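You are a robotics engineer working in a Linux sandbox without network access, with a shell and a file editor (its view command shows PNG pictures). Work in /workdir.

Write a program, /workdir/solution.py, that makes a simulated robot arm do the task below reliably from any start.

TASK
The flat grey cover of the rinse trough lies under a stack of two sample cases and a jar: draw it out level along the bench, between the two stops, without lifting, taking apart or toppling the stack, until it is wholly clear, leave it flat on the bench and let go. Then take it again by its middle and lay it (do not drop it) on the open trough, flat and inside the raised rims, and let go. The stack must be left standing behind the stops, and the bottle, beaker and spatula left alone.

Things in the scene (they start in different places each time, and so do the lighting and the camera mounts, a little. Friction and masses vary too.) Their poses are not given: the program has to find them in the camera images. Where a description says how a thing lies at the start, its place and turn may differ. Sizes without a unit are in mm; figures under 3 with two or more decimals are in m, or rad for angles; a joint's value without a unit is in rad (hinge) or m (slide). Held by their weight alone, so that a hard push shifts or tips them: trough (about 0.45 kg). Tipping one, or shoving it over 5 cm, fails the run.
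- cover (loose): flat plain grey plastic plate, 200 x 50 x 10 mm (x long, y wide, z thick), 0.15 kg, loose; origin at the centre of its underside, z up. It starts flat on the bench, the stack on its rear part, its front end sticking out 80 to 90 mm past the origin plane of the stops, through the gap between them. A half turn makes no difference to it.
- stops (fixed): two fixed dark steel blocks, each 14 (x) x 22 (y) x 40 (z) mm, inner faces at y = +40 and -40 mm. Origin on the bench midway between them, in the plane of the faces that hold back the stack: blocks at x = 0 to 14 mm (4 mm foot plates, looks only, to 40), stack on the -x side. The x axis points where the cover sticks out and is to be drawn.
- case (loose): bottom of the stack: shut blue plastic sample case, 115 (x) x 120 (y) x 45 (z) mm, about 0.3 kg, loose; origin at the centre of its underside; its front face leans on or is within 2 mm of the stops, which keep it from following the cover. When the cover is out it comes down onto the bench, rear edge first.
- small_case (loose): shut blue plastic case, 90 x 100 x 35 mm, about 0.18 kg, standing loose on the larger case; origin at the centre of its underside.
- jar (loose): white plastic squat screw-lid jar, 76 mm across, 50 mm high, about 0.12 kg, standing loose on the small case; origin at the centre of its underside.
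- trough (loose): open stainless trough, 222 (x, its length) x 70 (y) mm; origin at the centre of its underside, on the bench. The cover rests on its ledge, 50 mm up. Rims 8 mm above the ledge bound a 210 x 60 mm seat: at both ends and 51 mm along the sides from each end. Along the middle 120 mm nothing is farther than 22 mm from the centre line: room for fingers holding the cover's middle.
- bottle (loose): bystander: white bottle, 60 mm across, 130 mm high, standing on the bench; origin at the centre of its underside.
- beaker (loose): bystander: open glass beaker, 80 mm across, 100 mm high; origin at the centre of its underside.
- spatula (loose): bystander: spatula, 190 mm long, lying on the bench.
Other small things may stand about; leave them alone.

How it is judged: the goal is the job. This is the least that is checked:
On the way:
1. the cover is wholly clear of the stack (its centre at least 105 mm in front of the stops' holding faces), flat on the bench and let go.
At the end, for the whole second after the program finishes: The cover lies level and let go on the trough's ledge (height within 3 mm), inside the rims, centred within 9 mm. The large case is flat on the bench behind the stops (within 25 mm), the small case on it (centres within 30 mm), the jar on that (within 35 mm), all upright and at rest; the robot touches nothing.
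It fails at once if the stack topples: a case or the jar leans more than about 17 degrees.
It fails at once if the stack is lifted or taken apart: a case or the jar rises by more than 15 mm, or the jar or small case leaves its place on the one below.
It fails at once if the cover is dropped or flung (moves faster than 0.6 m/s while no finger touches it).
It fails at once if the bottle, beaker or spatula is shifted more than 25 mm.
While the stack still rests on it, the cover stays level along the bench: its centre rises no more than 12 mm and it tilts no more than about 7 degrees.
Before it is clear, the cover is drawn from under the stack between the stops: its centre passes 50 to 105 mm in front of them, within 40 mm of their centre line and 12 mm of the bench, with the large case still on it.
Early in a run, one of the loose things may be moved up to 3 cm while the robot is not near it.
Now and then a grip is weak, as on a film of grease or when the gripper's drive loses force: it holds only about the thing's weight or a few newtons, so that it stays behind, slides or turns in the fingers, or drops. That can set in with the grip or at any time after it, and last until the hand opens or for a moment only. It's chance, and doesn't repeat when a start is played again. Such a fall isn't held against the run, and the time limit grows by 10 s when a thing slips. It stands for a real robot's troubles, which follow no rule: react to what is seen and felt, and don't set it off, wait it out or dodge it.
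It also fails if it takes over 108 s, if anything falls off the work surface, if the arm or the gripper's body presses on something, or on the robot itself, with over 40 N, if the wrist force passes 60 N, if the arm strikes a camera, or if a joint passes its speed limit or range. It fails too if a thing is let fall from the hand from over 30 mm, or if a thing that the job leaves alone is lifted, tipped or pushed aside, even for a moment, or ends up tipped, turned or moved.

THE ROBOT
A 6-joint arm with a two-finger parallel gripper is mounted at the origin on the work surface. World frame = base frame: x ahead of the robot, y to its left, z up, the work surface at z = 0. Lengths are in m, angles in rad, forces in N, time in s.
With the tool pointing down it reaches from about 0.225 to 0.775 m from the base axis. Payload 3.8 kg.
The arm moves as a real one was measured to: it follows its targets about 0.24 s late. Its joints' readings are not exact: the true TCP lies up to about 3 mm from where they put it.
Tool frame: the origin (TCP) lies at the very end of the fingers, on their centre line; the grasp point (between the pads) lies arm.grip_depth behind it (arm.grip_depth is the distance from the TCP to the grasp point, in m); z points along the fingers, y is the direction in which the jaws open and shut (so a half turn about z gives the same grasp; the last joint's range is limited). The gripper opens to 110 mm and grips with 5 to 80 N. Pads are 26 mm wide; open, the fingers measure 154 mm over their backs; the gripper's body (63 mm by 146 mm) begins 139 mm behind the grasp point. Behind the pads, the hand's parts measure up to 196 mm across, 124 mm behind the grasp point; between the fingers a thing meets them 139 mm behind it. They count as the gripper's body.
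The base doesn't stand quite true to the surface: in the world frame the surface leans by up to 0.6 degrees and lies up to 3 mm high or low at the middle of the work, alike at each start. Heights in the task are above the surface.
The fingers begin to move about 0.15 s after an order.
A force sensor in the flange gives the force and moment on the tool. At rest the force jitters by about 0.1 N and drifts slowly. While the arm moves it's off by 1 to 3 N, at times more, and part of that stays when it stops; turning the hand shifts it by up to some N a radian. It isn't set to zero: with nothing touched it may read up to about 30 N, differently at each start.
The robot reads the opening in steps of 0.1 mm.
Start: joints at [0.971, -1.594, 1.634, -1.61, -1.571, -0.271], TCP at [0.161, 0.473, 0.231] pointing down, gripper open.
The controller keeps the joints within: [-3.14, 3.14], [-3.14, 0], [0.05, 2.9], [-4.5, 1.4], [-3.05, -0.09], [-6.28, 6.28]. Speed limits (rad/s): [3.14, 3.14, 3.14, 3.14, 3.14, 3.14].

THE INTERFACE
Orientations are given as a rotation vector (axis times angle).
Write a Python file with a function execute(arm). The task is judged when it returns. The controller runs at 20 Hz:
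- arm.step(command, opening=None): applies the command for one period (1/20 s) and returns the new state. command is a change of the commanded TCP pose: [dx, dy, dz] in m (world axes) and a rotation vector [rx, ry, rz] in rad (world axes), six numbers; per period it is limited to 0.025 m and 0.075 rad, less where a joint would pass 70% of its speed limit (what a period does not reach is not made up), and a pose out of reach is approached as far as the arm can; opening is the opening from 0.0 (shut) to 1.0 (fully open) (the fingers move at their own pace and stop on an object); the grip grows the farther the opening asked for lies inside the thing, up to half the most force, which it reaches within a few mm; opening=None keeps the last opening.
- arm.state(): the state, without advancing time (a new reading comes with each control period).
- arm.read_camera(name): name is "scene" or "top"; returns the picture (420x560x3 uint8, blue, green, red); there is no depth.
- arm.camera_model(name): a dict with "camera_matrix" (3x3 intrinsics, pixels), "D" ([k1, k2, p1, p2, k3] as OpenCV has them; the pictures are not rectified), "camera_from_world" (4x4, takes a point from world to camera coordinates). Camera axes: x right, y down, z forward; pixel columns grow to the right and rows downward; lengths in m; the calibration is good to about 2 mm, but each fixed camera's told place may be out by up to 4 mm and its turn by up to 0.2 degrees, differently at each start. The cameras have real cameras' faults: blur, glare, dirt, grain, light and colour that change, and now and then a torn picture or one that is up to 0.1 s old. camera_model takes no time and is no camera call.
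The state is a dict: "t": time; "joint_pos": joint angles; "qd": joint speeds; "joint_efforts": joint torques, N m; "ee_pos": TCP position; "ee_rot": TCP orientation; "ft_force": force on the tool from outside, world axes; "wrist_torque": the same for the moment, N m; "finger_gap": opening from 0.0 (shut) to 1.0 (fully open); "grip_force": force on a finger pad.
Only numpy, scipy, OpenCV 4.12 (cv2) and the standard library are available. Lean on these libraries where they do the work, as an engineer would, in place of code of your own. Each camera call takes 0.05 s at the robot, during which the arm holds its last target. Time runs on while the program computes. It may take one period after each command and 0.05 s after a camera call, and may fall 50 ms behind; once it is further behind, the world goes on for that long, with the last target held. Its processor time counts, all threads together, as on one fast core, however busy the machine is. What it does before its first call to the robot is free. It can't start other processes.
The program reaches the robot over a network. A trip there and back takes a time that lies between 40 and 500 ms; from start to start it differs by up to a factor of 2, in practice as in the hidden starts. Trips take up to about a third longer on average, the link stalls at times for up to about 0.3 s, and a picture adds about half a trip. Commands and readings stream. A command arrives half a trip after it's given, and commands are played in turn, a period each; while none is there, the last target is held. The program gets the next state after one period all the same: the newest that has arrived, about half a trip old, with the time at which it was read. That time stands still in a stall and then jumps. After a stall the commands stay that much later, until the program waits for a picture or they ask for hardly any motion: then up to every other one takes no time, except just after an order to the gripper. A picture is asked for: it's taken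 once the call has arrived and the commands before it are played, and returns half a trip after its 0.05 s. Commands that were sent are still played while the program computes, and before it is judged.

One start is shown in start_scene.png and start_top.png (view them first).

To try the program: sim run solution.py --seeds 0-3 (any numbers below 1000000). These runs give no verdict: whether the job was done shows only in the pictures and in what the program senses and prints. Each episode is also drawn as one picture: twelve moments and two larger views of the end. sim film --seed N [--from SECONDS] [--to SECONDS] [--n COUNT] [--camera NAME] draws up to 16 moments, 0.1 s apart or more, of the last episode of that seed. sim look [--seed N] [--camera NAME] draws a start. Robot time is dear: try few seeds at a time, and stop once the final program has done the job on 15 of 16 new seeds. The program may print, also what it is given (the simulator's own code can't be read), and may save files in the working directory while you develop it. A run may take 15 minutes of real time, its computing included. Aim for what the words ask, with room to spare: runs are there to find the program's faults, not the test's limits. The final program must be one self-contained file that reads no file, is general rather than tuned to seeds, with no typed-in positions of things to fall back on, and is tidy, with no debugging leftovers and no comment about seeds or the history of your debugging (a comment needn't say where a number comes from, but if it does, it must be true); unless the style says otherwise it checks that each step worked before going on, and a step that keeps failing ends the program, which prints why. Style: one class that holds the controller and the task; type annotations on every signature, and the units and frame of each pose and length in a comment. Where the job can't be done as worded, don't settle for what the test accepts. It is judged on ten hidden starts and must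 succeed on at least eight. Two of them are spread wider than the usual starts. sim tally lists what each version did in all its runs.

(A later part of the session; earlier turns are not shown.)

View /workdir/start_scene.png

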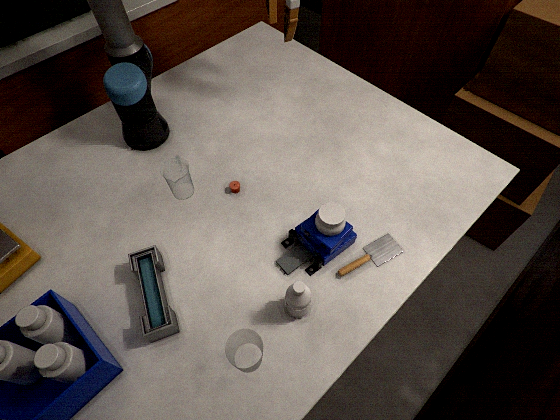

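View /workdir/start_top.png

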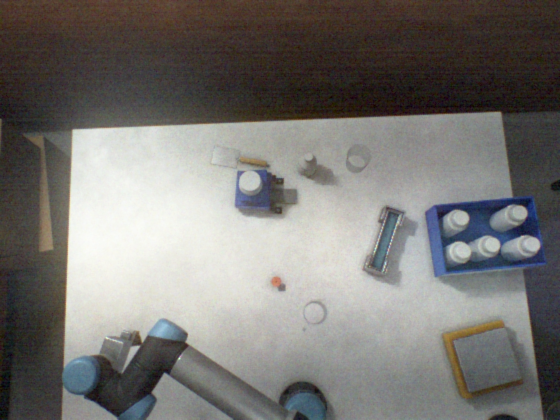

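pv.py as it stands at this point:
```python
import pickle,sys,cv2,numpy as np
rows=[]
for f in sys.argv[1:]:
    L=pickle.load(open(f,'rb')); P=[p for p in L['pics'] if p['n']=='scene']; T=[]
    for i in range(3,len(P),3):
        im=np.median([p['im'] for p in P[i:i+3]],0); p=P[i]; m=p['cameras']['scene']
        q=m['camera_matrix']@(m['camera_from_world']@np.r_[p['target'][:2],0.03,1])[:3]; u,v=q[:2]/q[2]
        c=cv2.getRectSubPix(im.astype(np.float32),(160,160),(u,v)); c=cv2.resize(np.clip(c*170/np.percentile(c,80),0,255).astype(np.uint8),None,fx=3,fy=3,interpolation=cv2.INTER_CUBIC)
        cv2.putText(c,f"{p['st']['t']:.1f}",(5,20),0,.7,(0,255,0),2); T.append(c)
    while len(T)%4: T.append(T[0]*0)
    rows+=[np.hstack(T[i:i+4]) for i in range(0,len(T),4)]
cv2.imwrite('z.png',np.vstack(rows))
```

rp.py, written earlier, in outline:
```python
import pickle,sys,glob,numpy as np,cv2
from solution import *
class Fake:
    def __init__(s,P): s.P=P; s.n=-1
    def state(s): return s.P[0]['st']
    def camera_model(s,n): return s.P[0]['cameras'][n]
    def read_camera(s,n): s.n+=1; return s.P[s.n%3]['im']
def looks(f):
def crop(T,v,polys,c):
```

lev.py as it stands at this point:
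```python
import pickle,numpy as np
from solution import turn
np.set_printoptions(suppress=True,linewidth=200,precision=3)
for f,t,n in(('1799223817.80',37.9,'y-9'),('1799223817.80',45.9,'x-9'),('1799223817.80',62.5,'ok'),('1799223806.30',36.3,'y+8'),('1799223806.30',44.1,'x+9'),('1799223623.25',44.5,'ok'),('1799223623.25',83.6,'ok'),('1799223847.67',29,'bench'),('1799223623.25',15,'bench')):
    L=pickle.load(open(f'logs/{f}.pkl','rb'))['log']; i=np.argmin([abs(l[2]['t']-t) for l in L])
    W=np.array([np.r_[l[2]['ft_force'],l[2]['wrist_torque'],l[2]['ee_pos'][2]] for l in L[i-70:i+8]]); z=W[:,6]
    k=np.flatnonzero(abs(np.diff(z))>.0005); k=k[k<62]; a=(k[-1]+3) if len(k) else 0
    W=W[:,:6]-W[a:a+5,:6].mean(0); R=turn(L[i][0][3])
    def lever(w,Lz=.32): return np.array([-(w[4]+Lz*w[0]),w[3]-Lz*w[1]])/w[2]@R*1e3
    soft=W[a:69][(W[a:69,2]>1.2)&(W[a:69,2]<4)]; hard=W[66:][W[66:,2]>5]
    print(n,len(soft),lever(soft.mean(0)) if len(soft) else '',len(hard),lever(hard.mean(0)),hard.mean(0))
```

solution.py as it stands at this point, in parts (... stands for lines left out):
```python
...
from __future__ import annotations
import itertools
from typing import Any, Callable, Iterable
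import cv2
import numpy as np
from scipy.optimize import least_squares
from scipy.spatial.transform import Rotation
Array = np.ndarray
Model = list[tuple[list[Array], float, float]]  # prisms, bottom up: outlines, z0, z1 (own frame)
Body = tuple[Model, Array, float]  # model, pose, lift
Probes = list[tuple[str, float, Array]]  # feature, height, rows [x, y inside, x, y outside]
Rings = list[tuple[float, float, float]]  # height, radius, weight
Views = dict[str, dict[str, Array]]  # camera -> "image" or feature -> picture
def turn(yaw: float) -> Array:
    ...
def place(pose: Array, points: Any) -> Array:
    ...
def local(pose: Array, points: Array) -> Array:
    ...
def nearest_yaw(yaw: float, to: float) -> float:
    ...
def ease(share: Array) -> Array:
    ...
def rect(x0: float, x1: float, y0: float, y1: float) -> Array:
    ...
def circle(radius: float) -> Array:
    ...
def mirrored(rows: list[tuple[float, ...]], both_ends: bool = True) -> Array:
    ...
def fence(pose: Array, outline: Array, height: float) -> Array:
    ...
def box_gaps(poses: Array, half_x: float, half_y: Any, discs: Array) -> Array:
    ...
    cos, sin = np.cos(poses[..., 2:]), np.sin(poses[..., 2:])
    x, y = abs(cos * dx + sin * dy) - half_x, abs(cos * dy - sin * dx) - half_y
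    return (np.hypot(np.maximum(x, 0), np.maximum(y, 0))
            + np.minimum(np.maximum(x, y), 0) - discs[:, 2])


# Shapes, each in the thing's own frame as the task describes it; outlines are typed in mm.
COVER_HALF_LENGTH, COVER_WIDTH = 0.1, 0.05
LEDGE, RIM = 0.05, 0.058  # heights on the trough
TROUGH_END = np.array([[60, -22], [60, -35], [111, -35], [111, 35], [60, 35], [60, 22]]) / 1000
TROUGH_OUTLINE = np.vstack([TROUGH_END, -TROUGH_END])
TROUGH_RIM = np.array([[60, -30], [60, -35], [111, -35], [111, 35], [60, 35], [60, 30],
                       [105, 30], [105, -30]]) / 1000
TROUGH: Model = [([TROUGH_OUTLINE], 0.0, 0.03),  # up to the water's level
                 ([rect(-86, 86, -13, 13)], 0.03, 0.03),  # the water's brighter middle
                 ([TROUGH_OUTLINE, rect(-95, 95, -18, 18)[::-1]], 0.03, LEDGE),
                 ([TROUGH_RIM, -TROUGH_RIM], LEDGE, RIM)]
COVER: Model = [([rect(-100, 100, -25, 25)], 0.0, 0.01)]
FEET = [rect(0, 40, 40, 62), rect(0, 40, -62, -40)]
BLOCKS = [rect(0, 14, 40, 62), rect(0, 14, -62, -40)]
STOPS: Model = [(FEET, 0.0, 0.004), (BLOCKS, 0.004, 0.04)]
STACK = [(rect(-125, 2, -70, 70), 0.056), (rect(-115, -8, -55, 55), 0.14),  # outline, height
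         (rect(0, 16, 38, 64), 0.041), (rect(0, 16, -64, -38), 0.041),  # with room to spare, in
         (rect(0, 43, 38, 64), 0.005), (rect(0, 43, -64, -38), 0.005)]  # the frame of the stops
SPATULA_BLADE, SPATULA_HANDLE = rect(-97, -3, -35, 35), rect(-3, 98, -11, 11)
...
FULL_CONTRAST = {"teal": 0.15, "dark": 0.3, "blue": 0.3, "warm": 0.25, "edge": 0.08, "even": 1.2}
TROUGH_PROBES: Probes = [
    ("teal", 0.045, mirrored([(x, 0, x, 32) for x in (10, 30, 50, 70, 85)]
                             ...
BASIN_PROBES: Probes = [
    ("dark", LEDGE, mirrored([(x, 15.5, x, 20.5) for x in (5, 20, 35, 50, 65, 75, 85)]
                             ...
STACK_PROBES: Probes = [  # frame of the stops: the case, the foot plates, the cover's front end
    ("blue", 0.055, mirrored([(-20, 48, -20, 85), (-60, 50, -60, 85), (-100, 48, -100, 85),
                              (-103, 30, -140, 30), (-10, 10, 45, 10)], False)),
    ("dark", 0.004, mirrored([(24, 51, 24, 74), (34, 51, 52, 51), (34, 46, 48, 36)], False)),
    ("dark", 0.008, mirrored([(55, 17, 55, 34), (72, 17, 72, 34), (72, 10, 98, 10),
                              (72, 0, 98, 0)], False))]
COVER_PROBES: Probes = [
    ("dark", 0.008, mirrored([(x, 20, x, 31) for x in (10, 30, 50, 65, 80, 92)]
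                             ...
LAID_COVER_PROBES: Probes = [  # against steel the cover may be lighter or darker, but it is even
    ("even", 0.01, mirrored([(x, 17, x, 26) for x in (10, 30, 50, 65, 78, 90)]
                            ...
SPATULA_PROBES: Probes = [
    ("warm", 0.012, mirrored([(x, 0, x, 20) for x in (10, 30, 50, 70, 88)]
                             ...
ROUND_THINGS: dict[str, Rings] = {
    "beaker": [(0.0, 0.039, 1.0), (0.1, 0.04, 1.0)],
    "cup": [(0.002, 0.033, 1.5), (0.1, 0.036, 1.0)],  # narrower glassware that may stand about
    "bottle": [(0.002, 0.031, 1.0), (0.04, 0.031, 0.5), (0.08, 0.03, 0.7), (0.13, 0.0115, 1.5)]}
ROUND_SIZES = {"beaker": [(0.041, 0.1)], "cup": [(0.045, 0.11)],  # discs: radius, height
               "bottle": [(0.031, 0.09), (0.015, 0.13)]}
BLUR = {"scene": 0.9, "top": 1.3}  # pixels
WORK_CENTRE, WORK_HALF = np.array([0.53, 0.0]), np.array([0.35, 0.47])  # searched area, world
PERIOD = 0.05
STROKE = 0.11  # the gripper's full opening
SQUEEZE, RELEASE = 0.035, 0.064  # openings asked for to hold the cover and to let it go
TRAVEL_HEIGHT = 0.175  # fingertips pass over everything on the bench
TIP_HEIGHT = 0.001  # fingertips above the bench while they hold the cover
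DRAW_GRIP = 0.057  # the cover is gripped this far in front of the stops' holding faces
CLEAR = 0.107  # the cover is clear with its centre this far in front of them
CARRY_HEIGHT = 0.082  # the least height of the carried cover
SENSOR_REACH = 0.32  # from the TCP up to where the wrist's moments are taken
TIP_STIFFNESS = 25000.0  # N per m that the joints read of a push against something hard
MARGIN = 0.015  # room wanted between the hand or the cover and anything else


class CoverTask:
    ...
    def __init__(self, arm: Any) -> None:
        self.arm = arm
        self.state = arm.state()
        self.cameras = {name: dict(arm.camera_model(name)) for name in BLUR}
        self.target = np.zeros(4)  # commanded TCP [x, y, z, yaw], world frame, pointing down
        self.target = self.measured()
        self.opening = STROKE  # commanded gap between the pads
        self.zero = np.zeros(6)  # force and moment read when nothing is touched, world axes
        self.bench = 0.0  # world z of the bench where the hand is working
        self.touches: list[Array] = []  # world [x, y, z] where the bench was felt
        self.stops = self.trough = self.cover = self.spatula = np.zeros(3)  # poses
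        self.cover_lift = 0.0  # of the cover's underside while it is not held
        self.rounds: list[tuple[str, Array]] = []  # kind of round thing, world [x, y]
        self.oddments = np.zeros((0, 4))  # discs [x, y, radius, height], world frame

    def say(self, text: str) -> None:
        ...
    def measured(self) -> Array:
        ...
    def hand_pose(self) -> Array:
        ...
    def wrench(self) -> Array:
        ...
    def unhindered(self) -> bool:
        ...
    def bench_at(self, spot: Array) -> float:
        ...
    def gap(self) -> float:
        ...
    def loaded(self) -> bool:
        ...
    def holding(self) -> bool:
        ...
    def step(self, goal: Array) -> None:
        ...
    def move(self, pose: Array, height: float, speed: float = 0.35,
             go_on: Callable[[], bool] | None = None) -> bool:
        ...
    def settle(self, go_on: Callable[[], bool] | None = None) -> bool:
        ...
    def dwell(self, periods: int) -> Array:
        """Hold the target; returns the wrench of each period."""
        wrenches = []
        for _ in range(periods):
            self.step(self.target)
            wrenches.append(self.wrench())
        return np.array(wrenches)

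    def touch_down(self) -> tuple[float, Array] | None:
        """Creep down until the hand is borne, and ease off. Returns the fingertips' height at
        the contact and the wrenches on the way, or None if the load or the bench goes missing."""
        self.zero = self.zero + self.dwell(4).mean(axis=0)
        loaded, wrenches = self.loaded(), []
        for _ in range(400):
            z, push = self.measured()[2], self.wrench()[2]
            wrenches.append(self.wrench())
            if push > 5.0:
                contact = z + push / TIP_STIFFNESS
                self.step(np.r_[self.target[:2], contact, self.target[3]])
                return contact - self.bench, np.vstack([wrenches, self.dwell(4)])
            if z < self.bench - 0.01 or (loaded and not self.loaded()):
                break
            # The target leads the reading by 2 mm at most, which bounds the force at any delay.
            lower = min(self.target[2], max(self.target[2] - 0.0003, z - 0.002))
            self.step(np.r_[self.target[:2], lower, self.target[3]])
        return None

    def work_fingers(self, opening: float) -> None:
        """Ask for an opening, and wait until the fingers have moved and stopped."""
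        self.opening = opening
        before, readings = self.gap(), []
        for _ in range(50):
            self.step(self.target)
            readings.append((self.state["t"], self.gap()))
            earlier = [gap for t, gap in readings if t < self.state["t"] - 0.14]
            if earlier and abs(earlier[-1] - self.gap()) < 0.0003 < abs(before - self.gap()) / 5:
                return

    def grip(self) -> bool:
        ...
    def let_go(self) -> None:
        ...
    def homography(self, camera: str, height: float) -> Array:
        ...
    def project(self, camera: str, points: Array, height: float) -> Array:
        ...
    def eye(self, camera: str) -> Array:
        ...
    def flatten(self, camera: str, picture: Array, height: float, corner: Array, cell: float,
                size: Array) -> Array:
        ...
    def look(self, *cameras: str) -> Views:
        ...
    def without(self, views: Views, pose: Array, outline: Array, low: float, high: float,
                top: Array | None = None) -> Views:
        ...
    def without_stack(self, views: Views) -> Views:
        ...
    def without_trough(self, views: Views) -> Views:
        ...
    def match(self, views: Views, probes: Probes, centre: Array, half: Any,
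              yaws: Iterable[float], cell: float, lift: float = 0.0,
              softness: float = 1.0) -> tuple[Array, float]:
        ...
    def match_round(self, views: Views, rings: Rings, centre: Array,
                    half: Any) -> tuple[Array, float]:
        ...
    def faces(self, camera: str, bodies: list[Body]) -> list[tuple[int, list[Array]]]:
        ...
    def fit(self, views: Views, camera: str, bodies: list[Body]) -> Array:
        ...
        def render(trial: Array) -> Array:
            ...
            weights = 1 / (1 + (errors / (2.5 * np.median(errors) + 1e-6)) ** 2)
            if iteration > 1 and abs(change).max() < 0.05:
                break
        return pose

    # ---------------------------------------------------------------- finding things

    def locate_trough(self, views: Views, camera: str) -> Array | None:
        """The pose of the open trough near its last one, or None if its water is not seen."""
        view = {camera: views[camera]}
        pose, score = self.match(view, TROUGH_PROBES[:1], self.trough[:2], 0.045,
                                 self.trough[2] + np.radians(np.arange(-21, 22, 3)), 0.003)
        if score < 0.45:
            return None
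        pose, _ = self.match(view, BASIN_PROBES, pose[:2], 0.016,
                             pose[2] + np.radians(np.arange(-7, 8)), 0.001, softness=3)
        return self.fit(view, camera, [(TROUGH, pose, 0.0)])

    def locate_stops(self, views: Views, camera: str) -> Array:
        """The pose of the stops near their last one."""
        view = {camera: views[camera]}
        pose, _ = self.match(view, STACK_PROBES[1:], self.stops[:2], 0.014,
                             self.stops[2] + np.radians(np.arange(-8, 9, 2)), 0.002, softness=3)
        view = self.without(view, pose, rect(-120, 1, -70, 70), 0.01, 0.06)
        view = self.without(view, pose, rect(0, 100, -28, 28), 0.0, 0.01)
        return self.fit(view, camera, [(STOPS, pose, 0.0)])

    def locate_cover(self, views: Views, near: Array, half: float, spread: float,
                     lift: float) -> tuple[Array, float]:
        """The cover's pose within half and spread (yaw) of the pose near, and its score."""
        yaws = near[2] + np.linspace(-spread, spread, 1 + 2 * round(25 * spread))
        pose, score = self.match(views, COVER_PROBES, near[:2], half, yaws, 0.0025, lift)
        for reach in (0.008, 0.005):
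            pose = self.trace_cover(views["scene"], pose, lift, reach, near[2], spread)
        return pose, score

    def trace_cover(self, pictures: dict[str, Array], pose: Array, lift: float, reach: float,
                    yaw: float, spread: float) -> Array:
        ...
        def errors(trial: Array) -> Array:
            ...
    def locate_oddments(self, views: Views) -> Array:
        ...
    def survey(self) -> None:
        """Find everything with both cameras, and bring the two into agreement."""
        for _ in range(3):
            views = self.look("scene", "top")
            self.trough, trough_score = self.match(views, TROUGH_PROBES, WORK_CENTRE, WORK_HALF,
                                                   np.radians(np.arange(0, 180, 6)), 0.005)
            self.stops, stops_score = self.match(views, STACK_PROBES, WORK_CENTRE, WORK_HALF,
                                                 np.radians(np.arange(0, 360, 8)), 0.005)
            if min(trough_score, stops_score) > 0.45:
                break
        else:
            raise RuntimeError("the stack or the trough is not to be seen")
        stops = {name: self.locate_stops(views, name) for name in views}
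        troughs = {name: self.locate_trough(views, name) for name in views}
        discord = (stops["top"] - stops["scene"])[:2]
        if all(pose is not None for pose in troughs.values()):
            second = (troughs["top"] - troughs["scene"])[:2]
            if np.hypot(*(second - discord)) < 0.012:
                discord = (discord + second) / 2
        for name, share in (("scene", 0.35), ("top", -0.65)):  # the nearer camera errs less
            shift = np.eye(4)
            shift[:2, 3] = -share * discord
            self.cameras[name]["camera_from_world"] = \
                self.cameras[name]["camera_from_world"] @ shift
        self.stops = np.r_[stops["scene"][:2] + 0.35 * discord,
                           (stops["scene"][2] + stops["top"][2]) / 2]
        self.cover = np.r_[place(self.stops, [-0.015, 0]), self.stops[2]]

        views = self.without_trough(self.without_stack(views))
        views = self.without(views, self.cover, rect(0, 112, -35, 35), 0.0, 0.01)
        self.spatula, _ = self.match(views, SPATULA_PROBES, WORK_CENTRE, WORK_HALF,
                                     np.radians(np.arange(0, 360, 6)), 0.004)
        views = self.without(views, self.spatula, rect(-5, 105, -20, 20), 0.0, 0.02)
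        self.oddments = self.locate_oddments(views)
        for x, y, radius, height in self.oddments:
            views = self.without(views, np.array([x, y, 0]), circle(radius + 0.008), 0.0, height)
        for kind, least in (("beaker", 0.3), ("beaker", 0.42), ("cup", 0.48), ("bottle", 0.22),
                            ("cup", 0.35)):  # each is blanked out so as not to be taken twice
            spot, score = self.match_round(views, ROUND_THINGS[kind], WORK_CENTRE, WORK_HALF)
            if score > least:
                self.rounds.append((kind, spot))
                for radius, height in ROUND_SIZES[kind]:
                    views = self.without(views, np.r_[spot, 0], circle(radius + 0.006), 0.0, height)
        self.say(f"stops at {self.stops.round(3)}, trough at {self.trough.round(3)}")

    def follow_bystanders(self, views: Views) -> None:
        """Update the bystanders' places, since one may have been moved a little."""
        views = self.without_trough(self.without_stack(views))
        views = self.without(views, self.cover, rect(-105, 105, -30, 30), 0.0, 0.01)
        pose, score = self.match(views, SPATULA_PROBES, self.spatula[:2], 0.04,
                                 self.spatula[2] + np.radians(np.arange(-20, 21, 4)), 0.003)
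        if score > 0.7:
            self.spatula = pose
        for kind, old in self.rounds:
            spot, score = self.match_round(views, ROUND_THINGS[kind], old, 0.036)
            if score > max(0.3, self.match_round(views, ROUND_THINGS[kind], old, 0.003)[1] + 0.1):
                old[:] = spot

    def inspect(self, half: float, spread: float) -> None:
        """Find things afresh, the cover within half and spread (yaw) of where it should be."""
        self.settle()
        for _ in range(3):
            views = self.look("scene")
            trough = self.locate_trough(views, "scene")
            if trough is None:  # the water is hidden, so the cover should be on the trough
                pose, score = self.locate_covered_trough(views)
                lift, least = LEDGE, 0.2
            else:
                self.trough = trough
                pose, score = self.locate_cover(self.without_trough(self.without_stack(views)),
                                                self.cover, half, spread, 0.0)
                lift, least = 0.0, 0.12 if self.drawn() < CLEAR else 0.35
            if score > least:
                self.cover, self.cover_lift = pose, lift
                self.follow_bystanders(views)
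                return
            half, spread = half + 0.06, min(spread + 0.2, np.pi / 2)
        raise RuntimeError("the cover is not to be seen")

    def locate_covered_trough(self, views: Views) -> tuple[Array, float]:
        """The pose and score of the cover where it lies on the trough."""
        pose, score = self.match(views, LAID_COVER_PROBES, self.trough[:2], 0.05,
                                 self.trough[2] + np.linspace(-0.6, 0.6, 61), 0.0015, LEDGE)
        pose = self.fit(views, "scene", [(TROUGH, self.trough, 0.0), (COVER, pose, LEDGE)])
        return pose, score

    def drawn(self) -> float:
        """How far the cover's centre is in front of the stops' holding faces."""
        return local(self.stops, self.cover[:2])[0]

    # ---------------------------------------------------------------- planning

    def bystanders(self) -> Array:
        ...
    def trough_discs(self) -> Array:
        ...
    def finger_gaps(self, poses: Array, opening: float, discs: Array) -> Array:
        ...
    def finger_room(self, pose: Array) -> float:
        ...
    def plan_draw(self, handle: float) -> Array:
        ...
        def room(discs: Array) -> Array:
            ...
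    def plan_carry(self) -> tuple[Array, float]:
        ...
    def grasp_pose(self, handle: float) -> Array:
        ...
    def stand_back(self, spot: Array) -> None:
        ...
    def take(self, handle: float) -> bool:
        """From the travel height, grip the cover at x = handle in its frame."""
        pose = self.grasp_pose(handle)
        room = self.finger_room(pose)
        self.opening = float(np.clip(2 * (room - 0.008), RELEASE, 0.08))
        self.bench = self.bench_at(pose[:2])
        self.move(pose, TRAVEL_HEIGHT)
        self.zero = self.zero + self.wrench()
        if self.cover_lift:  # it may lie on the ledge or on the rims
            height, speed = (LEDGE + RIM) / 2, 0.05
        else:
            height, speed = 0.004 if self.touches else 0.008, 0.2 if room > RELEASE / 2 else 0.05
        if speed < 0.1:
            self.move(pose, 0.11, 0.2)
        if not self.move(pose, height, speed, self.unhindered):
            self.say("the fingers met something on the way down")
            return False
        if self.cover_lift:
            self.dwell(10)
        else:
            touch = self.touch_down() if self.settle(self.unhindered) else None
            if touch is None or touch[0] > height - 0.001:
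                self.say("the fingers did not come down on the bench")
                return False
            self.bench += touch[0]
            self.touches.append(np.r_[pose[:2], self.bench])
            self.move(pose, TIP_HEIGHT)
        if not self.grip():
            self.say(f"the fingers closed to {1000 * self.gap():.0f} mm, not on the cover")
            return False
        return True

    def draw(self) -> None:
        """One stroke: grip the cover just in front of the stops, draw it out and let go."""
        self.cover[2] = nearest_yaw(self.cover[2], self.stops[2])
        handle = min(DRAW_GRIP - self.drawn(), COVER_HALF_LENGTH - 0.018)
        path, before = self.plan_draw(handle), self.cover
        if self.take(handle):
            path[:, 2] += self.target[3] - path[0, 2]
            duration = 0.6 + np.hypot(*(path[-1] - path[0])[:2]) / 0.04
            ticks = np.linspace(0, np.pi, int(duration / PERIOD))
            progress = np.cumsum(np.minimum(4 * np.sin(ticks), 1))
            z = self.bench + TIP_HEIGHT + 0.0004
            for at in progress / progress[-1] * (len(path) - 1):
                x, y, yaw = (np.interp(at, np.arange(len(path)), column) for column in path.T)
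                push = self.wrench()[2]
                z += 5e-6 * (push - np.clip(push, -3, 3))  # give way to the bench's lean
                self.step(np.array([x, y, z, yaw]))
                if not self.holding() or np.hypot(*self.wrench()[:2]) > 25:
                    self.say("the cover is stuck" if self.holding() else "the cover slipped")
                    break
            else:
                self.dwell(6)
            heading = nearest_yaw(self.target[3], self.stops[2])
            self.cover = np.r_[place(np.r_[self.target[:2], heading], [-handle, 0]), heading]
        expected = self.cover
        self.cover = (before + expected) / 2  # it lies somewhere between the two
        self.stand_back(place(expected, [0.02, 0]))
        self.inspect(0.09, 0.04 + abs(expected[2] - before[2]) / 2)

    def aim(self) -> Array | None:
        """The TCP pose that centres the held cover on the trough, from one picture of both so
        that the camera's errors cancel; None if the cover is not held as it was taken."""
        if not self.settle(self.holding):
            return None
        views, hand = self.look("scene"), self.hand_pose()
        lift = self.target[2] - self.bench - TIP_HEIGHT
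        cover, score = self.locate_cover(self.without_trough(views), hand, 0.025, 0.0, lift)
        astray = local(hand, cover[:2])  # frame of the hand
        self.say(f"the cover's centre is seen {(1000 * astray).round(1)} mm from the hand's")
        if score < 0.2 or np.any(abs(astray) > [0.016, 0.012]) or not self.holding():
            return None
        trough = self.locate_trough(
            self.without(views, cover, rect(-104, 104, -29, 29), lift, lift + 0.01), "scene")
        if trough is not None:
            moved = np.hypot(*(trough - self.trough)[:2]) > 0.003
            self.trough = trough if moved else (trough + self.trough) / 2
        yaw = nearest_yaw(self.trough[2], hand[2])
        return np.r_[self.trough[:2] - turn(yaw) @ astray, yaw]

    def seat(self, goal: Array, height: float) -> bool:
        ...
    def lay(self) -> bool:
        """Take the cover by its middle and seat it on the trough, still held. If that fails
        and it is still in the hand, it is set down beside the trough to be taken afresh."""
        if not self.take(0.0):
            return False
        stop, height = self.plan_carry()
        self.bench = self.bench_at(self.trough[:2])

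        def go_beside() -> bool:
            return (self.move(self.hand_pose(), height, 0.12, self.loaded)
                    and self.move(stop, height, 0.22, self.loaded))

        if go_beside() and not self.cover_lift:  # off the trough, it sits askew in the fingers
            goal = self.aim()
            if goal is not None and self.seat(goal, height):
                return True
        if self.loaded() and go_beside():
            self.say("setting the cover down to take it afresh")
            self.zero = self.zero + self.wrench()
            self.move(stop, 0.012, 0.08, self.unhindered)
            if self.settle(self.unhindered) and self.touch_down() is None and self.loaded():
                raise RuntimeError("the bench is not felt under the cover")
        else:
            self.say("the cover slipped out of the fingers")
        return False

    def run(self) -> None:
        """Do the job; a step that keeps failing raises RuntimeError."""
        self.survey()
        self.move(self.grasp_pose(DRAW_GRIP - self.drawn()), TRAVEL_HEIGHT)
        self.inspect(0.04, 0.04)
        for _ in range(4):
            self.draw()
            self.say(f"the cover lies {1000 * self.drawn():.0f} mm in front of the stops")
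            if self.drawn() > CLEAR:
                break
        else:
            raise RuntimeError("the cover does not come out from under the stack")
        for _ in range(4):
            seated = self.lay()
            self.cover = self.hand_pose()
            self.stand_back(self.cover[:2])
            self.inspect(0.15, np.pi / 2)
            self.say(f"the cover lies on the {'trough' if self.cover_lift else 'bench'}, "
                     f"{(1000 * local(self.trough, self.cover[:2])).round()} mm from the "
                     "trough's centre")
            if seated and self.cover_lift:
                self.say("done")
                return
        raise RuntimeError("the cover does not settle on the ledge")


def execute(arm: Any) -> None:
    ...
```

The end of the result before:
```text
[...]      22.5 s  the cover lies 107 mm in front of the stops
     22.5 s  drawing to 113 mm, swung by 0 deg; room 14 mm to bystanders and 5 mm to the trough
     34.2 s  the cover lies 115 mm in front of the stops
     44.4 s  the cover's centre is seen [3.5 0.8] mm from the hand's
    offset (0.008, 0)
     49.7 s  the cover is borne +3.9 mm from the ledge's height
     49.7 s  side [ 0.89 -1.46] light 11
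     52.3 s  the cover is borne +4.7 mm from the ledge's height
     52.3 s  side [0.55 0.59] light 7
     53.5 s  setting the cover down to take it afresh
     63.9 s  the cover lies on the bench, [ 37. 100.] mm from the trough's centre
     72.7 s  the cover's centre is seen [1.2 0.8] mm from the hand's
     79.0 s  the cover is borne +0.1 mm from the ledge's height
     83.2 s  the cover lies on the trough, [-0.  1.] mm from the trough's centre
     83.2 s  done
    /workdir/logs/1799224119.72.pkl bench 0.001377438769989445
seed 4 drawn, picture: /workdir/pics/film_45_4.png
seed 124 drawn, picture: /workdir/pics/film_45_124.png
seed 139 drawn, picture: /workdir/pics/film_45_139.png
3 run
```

```bash
cd /workdir; python3 pv.py logs/1799224128.40.pkl logs/1799224119.72.pkl; cat > rp3.py <<'E'
from rp import *
for f in sys.argv[1:]:
    for T,v in looks(f):
        y=T.trough[2]+np.radians(np.arange(-21,22,3))
        r=[T.match(v,P,T.trough[:2],.045,y,.003)[1] for P in(TROUGH_PROBES[:1],)]+[T.match(v,LAID_COVER_PROBES,T.trough[:2],.045,y,.002,LEDGE)[1]]
        pts=place(T.trough,np.c_[np.linspace(-.07,.07,15),np.zeros(15)]); px=T.project('scene',pts,.045).round().astype(int); t=v['scene']['teal']
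        print(f[-10:],round(T.state['t'],1),np.round(r,2),np.round(np.median(t[px[:,1],px[:,0]])-np.median(t[150:300,150:350]),2))
E
python3 rp3.py logs/*.pkl
```

View /workdir/z.png

```text
623.25.pkl 8.2 [1.   0.44] 0.04
623.25.pkl 24.6 [1.   0.43] 0.32
623.25.pkl 37.1 [1.   0.45] 0.36
623.25.pkl 48.1 [0.2  0.79] -0.0
623.25.pkl 55.5 [1.   0.45] 0.39
623.25.pkl 65.3 [1.   0.41] 0.36
623.25.pkl 76.2 [1.   0.45] 0.39
623.25.pkl 87.2 [0.17 0.76] 0.0
623.25.pkl 94.6 [1.   0.46] 0.43
623.25.pkl 99.2 [1.   0.42] 0.36
806.30.pkl 6.0 [1.   0.38] 0.23
806.30.pkl 21.1 [1.   0.37] 0.22
806.30.pkl 31.9 [1.   0.39] 0.27
806.30.pkl 38.7 [1.   0.41] 0.27
806.30.pkl 47.3 [0.43 0.8 ] -0.08
817.80.pkl 7.1 [1.   0.48] 0.42
817.80.pkl 22.3 [1.   0.46] 0.32
817.80.pkl 33.4 [1.   0.46] 0.38
817.80.pkl 40.1 [1.   0.46] 0.41
817.80.pkl 49.1 [0.34 0.87] -0.03
817.80.pkl 55.6 [1.   0.57] 0.37
817.80.pkl 65.8 [0.34 0.86] -0.03
847.67.pkl 7.1 [1.   0.58] 0.14
847.67.pkl 22.4 [1.   0.56] 0.16
847.67.pkl 34.1 [1.   0.58] 0.17
847.67.pkl 44.2 [0.99 0.57] 0.16
847.67.pkl 54.0 [0.94 0.58] 0.18
847.67.pkl 64.3 [1.   0.56] 0.17
847.67.pkl 73.9 [0.93 0.59] 0.19
847.67.pkl 84.6 [0.99 0.56] 0.18
847.67.pkl 94.6 [0.94 0.57] 0.18
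847.67.pkl 105.0 [0.99 0.56] 0.17
119.72.pkl 6.8 [1.   0.58] -0.06
119.72.pkl 21.7 [1.   0.49] 0.0
119.72.pkl 33.4 [1.   0.51] 0.29
119.72.pkl 43.6 [1.  0.5] 0.31
119.72.pkl 63.0 [1.   0.52] 0.29
119.72.pkl 71.9 [1.   0.51] 0.32
119.72.pkl 82.3 [0.44 0.95] -0.14
121.27.pkl 7.1 [1.   0.59] 0.15
121.27.pkl 22.6 [0.99 0.59] 0.17
121.27.pkl 33.6 [1.   0.57] 0.18
121.27.pkl 47.0 [0.56 0.93] 0.01
121.27.pkl 48.7 [0.56 0.92] 0.01
121.27.pkl 59.5 [0.54 0.96] 0.0
121.27.pkl 70.4 [0.55 0.94] 0.01
121.27.pkl 81.0 [0.58 0.95] 0.01
128.40.pkl 7.8 [1.  0.5] -0.04
128.40.pkl 23.3 [1.   0.49] 0.25
128.40.pkl 37.6 [0.77 0.47] 0.24
128.40.pkl 55.4 [1.   0.51] 0.25
128.40.pkl 64.5 [0.73 0.44] 0.24
128.40.pkl 75.3 [0.46 0.96] -0.01
128.40.pkl 89.2 [0.44 0.97] -0.01
```

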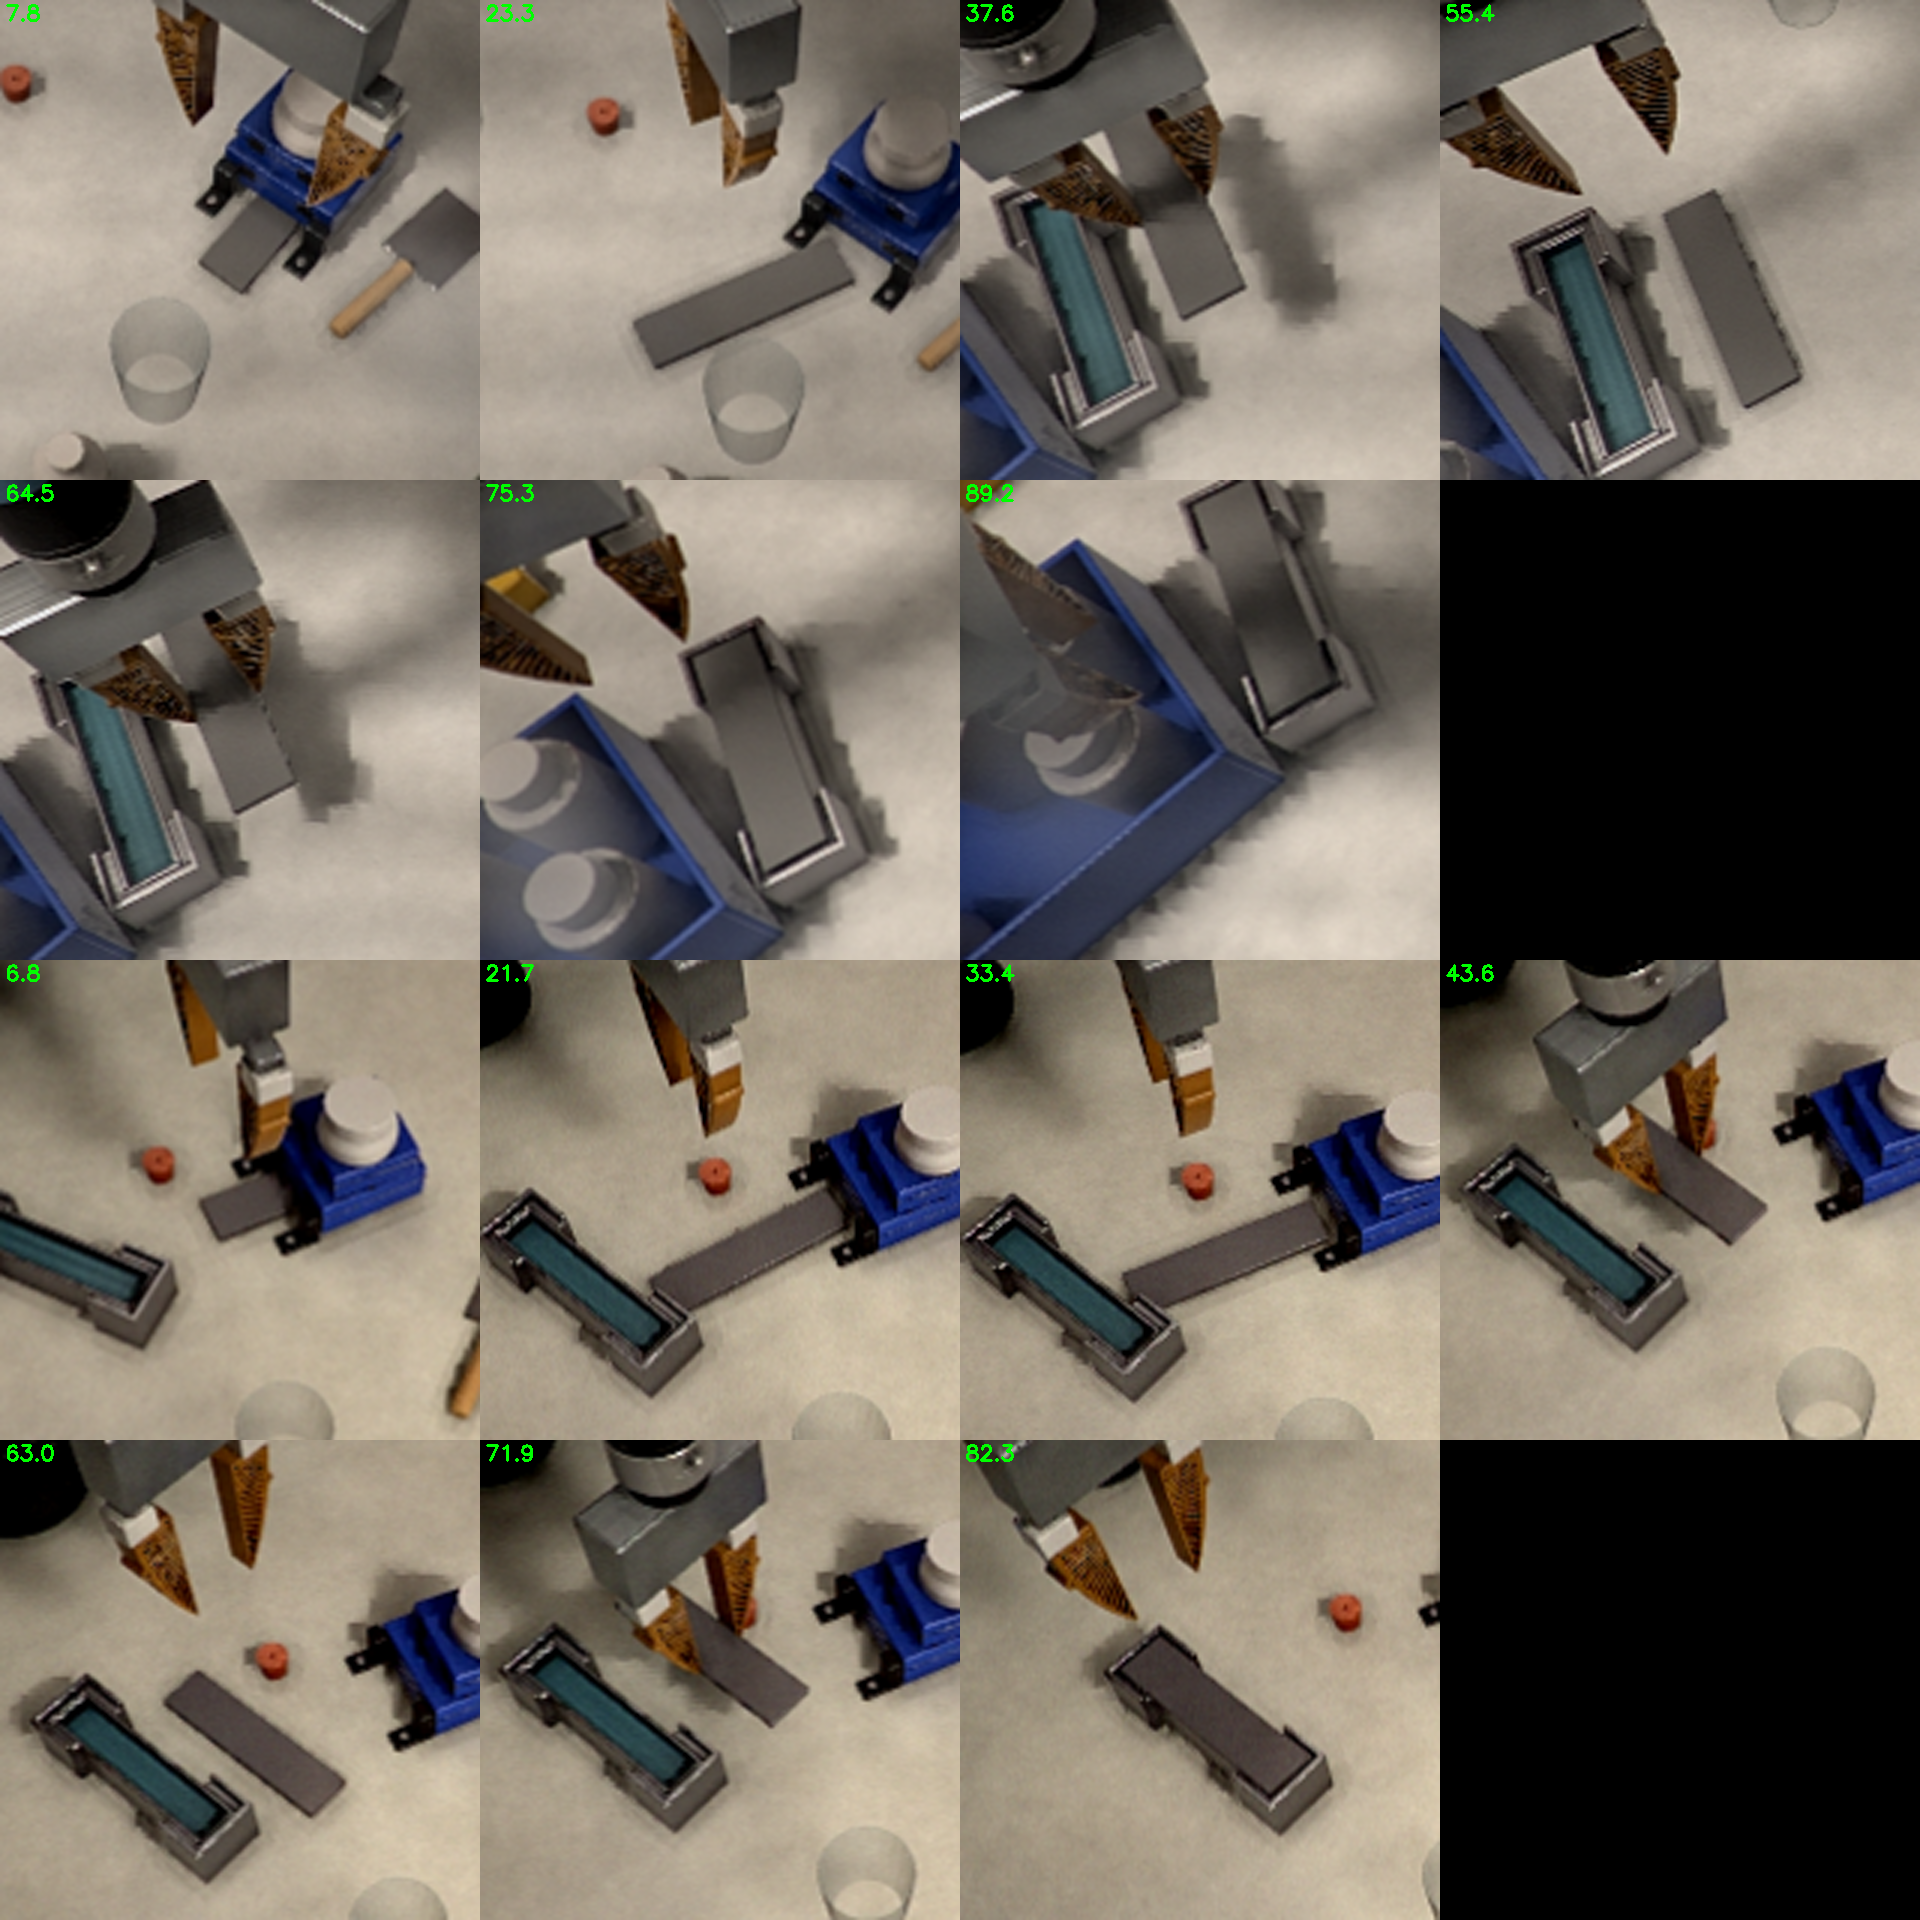

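```bash
cd /workdir; cat > lev.py <<'E'
import pickle,numpy as np
from solution import turn
np.set_printoptions(suppress=True,linewidth=200,precision=0)
for f,t,n in(('1799223817.80',37.9,'y-9'),('1799223817.80',45.9,'x-9'),('1799223806.30',36.3,'y+8'),('1799223806.30',44.1,'x+9'),('1799224121.27',39.3,'y+8'),('1799224128.40',43.8,'x+8'),('1799224119.72',49.5,'x+8'),('1799224119.72',52.1,'x+8 y+6'),('1799224119.72',78.8,'ok'),('1799224128.40',71.5,'ok')):
    L=pickle.load(open(f'logs/{f}.pkl','rb'))['log']; i=np.argmin([abs(l[2]['t']-t) for l in L])
    W=np.array([np.r_[l[2]['ft_force'],l[2]['wrist_torque'],l[2]['ee_pos'][2],l[2]['ee_pos'][0]] for l in L[i-70:i+8]]); z=W[:,6]
    k=np.flatnonzero((abs(np.diff(z))>.0005)|(abs(np.diff(W[:,7]))>.0003)); k=k[k<62]; a=(k[-1]+2) if len(k) else 0
    W=(W[:,:6]-W[a:a+5,:6].mean(0))[a:]; R=turn(L[i][0][3]); free=W[W[:,2]<.7]; W=W-free[-12:].mean(0)
    def lever(w,Lz=.32): return np.array([-(w[4]+Lz*w[0]),w[3]-Lz*w[1]])/w[2]@R*1e3
    soft=W[(W[:,2]>1.2)&(W[:,2]<5)]; hard=W[W[:,2]>5]
    print(n,len(free),len(soft),[lever(soft.mean(0),l) for l in(.28,.32)] if len(soft) else '',round(soft[:,2].mean(),1),len(hard),[lever(hard.mean(0),l) for l in(.28,.3,.32)])
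E
python3 lev.py
```

```text
y-9 29 2 [array([-15., -55.]), array([-20., -53.])] 2.8 8 [array([ -2., -39.]), array([ -6., -36.]), array([ -9., -33.])]
x-9 29 24 [array([-97.,  -3.]), array([-109.,    3.])] 2.4 9 [array([ -9., -13.]), array([-13., -10.]), array([-17.,  -7.])]
y+8 28 3 [array([26., 26.]), array([34., 26.])] 3.9 6 [array([-3., 24.]), array([ 2., 23.]), array([ 7., 23.])]
x+9 29 17 [array([76., 14.]), array([85., 16.])] 2.2 8 [array([ 8., -9.]), array([ 12., -10.]), array([ 16., -11.])]
y+8 35 12 [array([-4., 18.]), array([ 4., 19.])] 2.7 10 [array([-8., 14.]), array([-3., 13.]), array([ 1., 12.])]
x+8 38 12 [array([78., 24.]), array([79., 36.])] 2.2 10 [array([ 28., -15.]), array([ 25., -12.]), array([ 21., -10.])]
x+8 46 9 [array([105.,   1.]), array([110.,   9.])] 1.8 9 [array([ 18., -14.]), array([ 14., -11.]), array([ 9., -8.])]
x+8 y+6 24 12 [array([ 39., -10.]), array([38., -7.])] 2.9 6 [array([ 22., -13.]), array([ 18., -10.]), array([14., -7.])]
ok 68 1 [array([23., 12.]), array([16., 22.])] 4.1 9 [array([ 12., -12.]), array([ 8., -9.]), array([ 4., -5.])]
ok 67 2 [array([10., -5.]), array([2., 2.])] 4.1 9 [array([ 14., -16.]), array([ 10., -13.]), array([  5., -10.])]
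```

```bash
cd /workdir; python3 - <<'E'
exec(open('ed.py').read())
between("    def touch_down(","    def work_fingers",'''    def touch_down(self, lowest: float = -0.01) -> float | None:
        """Creep down until the hand is borne, and ease off. Returns the fingertips' height at
        the contact, or None if they get down to the height lowest or the load is lost."""
        self.zero = self.zero + self.dwell(4).mean(axis=0)
        loaded, self.felt = self.loaded(), np.zeros((1, 6))
        for _ in range(400):
            z, push = self.measured()[2], self.wrench()[2]
            self.felt = np.vstack([self.felt, self.wrench()])
            if push > 5.0:
                contact = z + push / TIP_STIFFNESS
                self.step(np.r_[self.target[:2], contact, self.target[3]])
                self.felt = np.vstack([self.felt, self.dwell(4)])
                return contact - self.bench
            if z < self.bench + lowest + 0.0005 or (loaded and not self.loaded()):
                break
            # The target leads the reading by 2 mm at most, which bounds the force at any delay.
            lower = max(self.target[2] - 0.0003, z - 0.002, self.bench + lowest)
            self.step(np.r_[self.target[:2], min(self.target[2], lower), self.target[3]])
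        return None

    def rim_side(self) -> Array | None:
        """The side [x, y] (unit step, frame of the hand) on which the held cover met a rim in
        the last touch_down, from the lever arm of the force; None if that is unclear."""
        felt = self.felt - self.felt[self.felt[:, 2] < 0.7][-12:].mean(axis=0)

        def lever(wrenches: Array) -> Array:
            fx, fy, fz, mx, my, _ = wrenches.mean(axis=0)
            arm = np.array([-my - SENSOR_REACH * fx, mx - SENSOR_REACH * fy]) / max(fz, 1.0)
            return arm @ turn(self.target[3])

        light = felt[(felt[:, 2] > 1.2) & (felt[:, 2] < 5)]  # while it pivots on an end rim
        if len(light) > 6 and abs(lever(light)[0]) > 0.055:
            return np.array([np.sign(lever(light)[0]), 0])
        across = lever(felt[-5:])[1]
        return np.array([0, np.sign(across)]) if abs(across) > 0.01 else None

''')
rep('''        self.bench = 0.0  #''','''        self.felt = np.zeros((1, 6))  # the same, less that zero, through the last touch_down
        self.bench = 0.0  #''')
between("    def locate_trough(","    def locate_stops",'''    def find_water(self, views: Views) -> tuple[Array, float]:
        """The rough pose of the open trough near its last one, and its score."""
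        return self.match(views, TROUGH_PROBES[:1], self.trough[:2], 0.045,
                          self.trough[2] + np.radians(np.arange(-24, 25, 3)), 0.003)

    def locate_trough(self, views: Views, camera: str, least: float = 0.5) -> Array | None:
        """The pose of the open trough near its last one; None if its water scores below least."""
        view = {camera: views[camera]}
        pose, score = self.find_water(view)
        if score < least:
            return None
        pose, _ = self.match(view, BASIN_PROBES, pose[:2], 0.016,
                             pose[2] + np.radians(np.arange(-7, 8)), 0.001, softness=3)
        return self.fit(view, camera, [(TROUGH, pose, 0.0)])

''')
between("    def inspect(","    def drawn(",'''    def inspect(self, half: Any, spread: float) -> None:
        """Find things afresh, the cover within half (world x and y) and spread (yaw) of where
        it should be, or on the trough."""
        for attempt in range(3):
            self.move(self.hand_pose(), TRAVEL_HEIGHT + 0.05 * attempt)
            self.settle()
            views = self.look("scene")
            if self.drawn() > CLEAR or self.carried:
                pose, score = self.match(views, LAID_COVER_PROBES, self.trough[:2], 0.05,
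                                         self.trough[2] + np.linspace(-0.6, 0.6, 41), 0.002, LEDGE)
                if self.carried and score > self.find_water(views)[1]:
                    self.cover = self.fit(views, "scene", [(TROUGH, self.trough, 0.0),
                                                           (COVER, pose, LEDGE)])
                    self.cover_lift = LEDGE
                    return
            trough = self.locate_trough(views, "scene")
            if trough is not None:
                self.trough = trough
            bare = self.without_trough(self.without_stack(views))
            bare = self.without(bare, self.spatula, SPATULA_BLADE, 0.0, 0.005)
            pose, score = self.locate_cover(bare, self.cover, half, spread, 0.0)
            half_hidden = np.all(abs(local(self.stops, pose[:2])) < [CLEAR, 0.05])
            if score > (0.15 if half_hidden else 0.4):
                self.cover, self.cover_lift = pose, 0.0
                self.follow_bystanders(views)
                return
            half, spread = half + 0.05, min(spread + 0.15, np.pi / 2)
        raise RuntimeError("the cover is not to be seen")

''')
rep('''            if self.drawn() > CLEAR or self.carried:''','''            if self.carried:''')
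rep("if self.carried and score >","if score >")
rep("near: Array, half: float, spread","near: Array, half: Any, spread")
rep('''        self.rounds: list''','''        self.carried = False  # whether the cover has left the bench yet
        self.rounds: list''')
rep('''        self.cover = np.r_[place(self.stops, [-0.015, 0]), self.stops[2]]
''','''        self.cover = np.r_[place(self.stops, [-0.015, 0]), self.stops[2]]
        if troughs["scene"] is not None:
            self.trough = troughs["scene"] + np.r_[0.35 * discord, 0]
''')
between("        if self.cover_lift:  # it may lie","        if not self.grip():",'''        if self.cover_lift or room < RELEASE / 2 - 0.005:  # feel the way past the trough's top
            self.move(pose, RIM + 0.012, 0.2)
            self.settle()
            if self.touch_down((LEDGE + RIM) / 2 if self.cover_lift else LEDGE - 0.002) is not None:
                self.say("the fingers met something on the way down")
                return False
        if not self.cover_lift:
            height = 0.004 if self.touches else 0.008
            self.move(pose, height, 0.2 if room > RELEASE / 2 - 0.005 else 0.03)
            contact = self.touch_down() if self.settle(self.unhindered) else None
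            if contact is None or contact > height - 0.001:
                self.say("the fingers did not come down on the bench")
                return False
            self.bench += contact
            self.touches.append(np.r_[pose[:2], self.bench])
            self.move(pose, TIP_HEIGHT)
''')
rep("self.inspect(0.09, 0.04 + abs(expected[2] - before[2]) / 2)","doubt = abs(expected - before) / 2\n        self.inspect(doubt[:2] + 0.025, doubt[2] + 0.04)")
rep('''lift, lift + 0.01), "scene")''','''lift, lift + 0.01), "scene", 0.9)''')
between("    def seat(","    def lay(",'''    def seat(self, goal: Array, height: float) -> str:
        """Bring the held cover over the trough at height and lower it, with the TCP at the
        pose goal, stepping off any rim that it meets. Returns "seated" if it is felt on the
        ledge, "borne" if it slid onto the trough in the fingers, or else "failed"."""
        if not (self.move(goal, height, 0.18, self.loaded)
                and self.move(goal, RIM + TIP_HEIGHT + 0.004, 0.1, self.loaded)):
            return "failed"
        for _ in range(3):
            if not self.settle(self.loaded):
                break
            contact = self.touch_down(LEDGE - 0.004)
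            if contact is None:
                return "borne" if self.loaded() else "failed"
            proud = contact - TIP_HEIGHT - LEDGE
            self.say(f"the cover is borne {1000 * proud:+.1f} mm from the ledge's height")
            if proud < SEATED:
                return "seated" if proud > -SEATED and self.holding() else "borne"
            side = self.rim_side()
            if side is None:
                break
            self.move(goal, contact + 0.003)
            goal = np.r_[place(goal, -0.006 * side), goal[2]]
            self.move(goal, contact + 0.003)
        return "failed"

    def feels_seated(self) -> bool:
        """Feel with the shut fingers whether the middle of the cover, let go on the trough, is
        as low as it is only on the ledge."""
        pose, self.opening = self.grasp_pose(0.0), 0.01
        self.move(pose, TRAVEL_HEIGHT)
        self.move(pose, RIM + COVER_THICKNESS + 0.004, 0.2)
        self.settle()
        contact = self.touch_down(LEDGE + 0.004)
        self.move(pose, TRAVEL_HEIGHT, 0.25)
        return contact is not None and abs(contact - LEDGE - COVER_THICKNESS) < SEATED

''')
rep("COVER_HALF_LENGTH, COVER_WIDTH = 0.1, 0.05","COVER_HALF_LENGTH, COVER_WIDTH, COVER_THICKNESS = 0.1, 0.05, 0.01")
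rep("CARRY_HEIGHT =","SEATED = 0.0028  # the cover is on the ledge if it is felt within this of the ledge's height\nCARRY_HEIGHT =")
rep('''still held. If that fails
        and it is still in the hand, it is set down beside the trough to be taken afresh."""''','''still held. True if it is
        felt on the ledge; one that cannot be seated is set down beside the trough."""''')
rep("        self.bench = self.bench_at(self.trough[:2])\n","        self.bench, self.carried = self.bench_at(self.trough[:2]), True\n")
rep('''            if goal is not None and self.seat(goal, height):
                return True
''','''            outcome = "failed" if goal is None else self.seat(goal, height)
            if outcome != "failed":
                return outcome == "seated"
''')
rep('''            if seated and self.cover_lift:
                self.say("done")
                return
''','''            if self.cover_lift and (seated or self.feels_seated()):
                self.say("done: the cover is on the ledge")
                return
''')
save()
E
cat > hook.py <<'E'
def HOOK(task):
    import os
    mode=open('/workdir/mode').read().split()[0]; spy=task.arm; step=spy.step; st={'n':0,'done':False}
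    def due():
        s=task; z=s.target[2]-s.bench
        if s.opening!=SQUEEZE or not s.holding(): return False
        if mode=='draw': return not s.carried and local(s.stops,s.target[:2])[0]>.11
        if mode=='carry': return s.carried and z>.08 and np.hypot(*(s.target[:2]-s.trough[:2]))<.2
        if mode=='seat': return s.carried and z<.0615 and np.hypot(*(s.target[:2]-s.trough[:2]))<.02
        if mode=='cross': return s.carried and np.hypot(*(s.target[:2]-s.trough[:2]))<.025
    def step2(c,o=None):
        if not st['done'] and due(): st['done']=True; st['n']=14 if mode=='draw' else 3; print('inject',mode,task.state['t'])
        if st['n']>0: st['n']-=1; o=.052/.11
        return step(c,o)
    spy.step=step2
E
cat solution.py hook.py tail.py > dev.py; for m in "draw 5" "carry 6" "seat 7" "cross 8"; do echo $m > mode; sim run dev.py --seeds ${m#* }; done
```

```text
seed 5: ran (62.93 s, 2.42 s of it while the program computed)
  peaks (forces smoothed over 0.04 s; joint_speed as a share of its limit): {'wrist_N': 22.79, 'joint_speed': 0.43}
  printed:
      3.2 s  stops at [0.535 0.188 4.565], trough at [ 0.41  -0.171  2.748]
      9.0 s  drawing to 136 mm, swung by 0 deg; room 53 mm to bystanders and 100 mm to the trough
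    inject draw 17.425
     18.7 s  the cover slipped
     24.0 s  the cover lies 55 mm in front of the stops
     24.0 s  drawing to 136 mm, swung by 0 deg; room 53 mm to bystanders and 100 mm to the trough
     38.2 s  the cover lies 137 mm in front of the stops
     49.5 s  the cover's centre is seen [-6.6 -2.3] mm from the hand's
     56.4 s  the cover is borne -0.2 mm from the ledge's height
     61.2 s  the cover lies on the trough, [-2.  0.] mm from the trough's centre
     61.2 s  done: the cover is on the ledge
    /workdir/logs/1799224286.74.pkl bench 0.00196524688001252
seed 5 drawn, picture: /workdir/pics/film_46_5.png
1 run
seed 6: ran (32.82 s, 1.75 s of it while the program computed)
  peaks (forces smoothed over 0.04 s; joint_speed as a share of its limit): {'wrist_N': 18.5, 'joint_speed': 0.42}
  printed:
      2.1 s  stops at [0.463 0.277 4.627], trough at [ 0.602 -0.303 -0.002]
      6.8 s  drawing to 136 mm, swung by 8 deg; room 15 mm to bystanders and 100 mm to the trough
     22.2 s  the cover lies 135 mm in front of the stops
    inject carry 30.3333
     31.0 s  the cover slipped out of the fingers
     31.2 s  giving up: the fingers do not open
    /workdir/logs/1799224313.25.pkl bench 0.003127247460238945
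seed 6 drawn, picture: /workdir/pics/film_47_6.png
1 run
seed 7: ran (41.45 s, 2.17 s of it while the program computed)
  peaks (forces smoothed over 0.04 s; joint_speed as a share of its limit): {'wrist_N': 16.36, 'joint_speed': 0.46}
  printed:
      2.8 s  stops at [0.577 0.323 4.566], trough at [ 0.497 -0.197  2.722]
      8.2 s  drawing to 136 mm, swung by 0 deg; room 83 mm to bystanders and 100 mm to the trough
     24.8 s  the cover lies 134 mm in front of the stops
     35.9 s  the cover's centre is seen [-4.6 -2. ] mm from the hand's
    inject seat 38.8333
     39.6 s  the cover slipped out of the fingers
     39.8 s  giving up: the fingers do not open
    /workdir/logs/1799224344.14.pkl bench 0.0019054170011281208
seed 7 drawn, picture: /workdir/pics/film_48_7.png
1 run
seed 8: ran (80.93 s, 2.74 s of it while the program computed)
  peaks (forces smoothed over 0.04 s; joint_speed as a share of its limit): {'wrist_N': 14.48, 'joint_speed': 0.43}
  printed:
      2.1 s  stops at [0.661 0.155 4.879], trough at [ 0.565 -0.225  2.943]
      7.3 s  drawing to 113 mm, swung by -6 deg; room 14 mm to bystanders and 100 mm to the trough
     21.6 s  the cover lies 112 mm in front of the stops
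     32.3 s  the cover's centre is seen [-2.5 -1.8] mm from the hand's
    inject cross 33.2583
     34.0 s  the cover slipped out of the fingers
     37.9 s  the cover lies on the trough, [ 4. -2.] mm from the trough's centre
     52.0 s  setting the cover down to take it afresh
     60.8 s  the cover lies on the bench, [-1. 91.] mm from the trough's centre
     69.5 s  the cover's centre is seen [-2.3 -1.6] mm from the hand's
     75.3 s  the cover is borne -0.2 mm from the ledge's height
     79.2 s  the cover lies on the trough, [-2.  0.] mm from the trough's centre
     79.2 s  done: the cover is on the ledge
    /workdir/logs/1799224405.48.pkl bench 0.0035488489410422596
seed 8 drawn, picture: /workdir/pics/film_49_8.png
1 run
```

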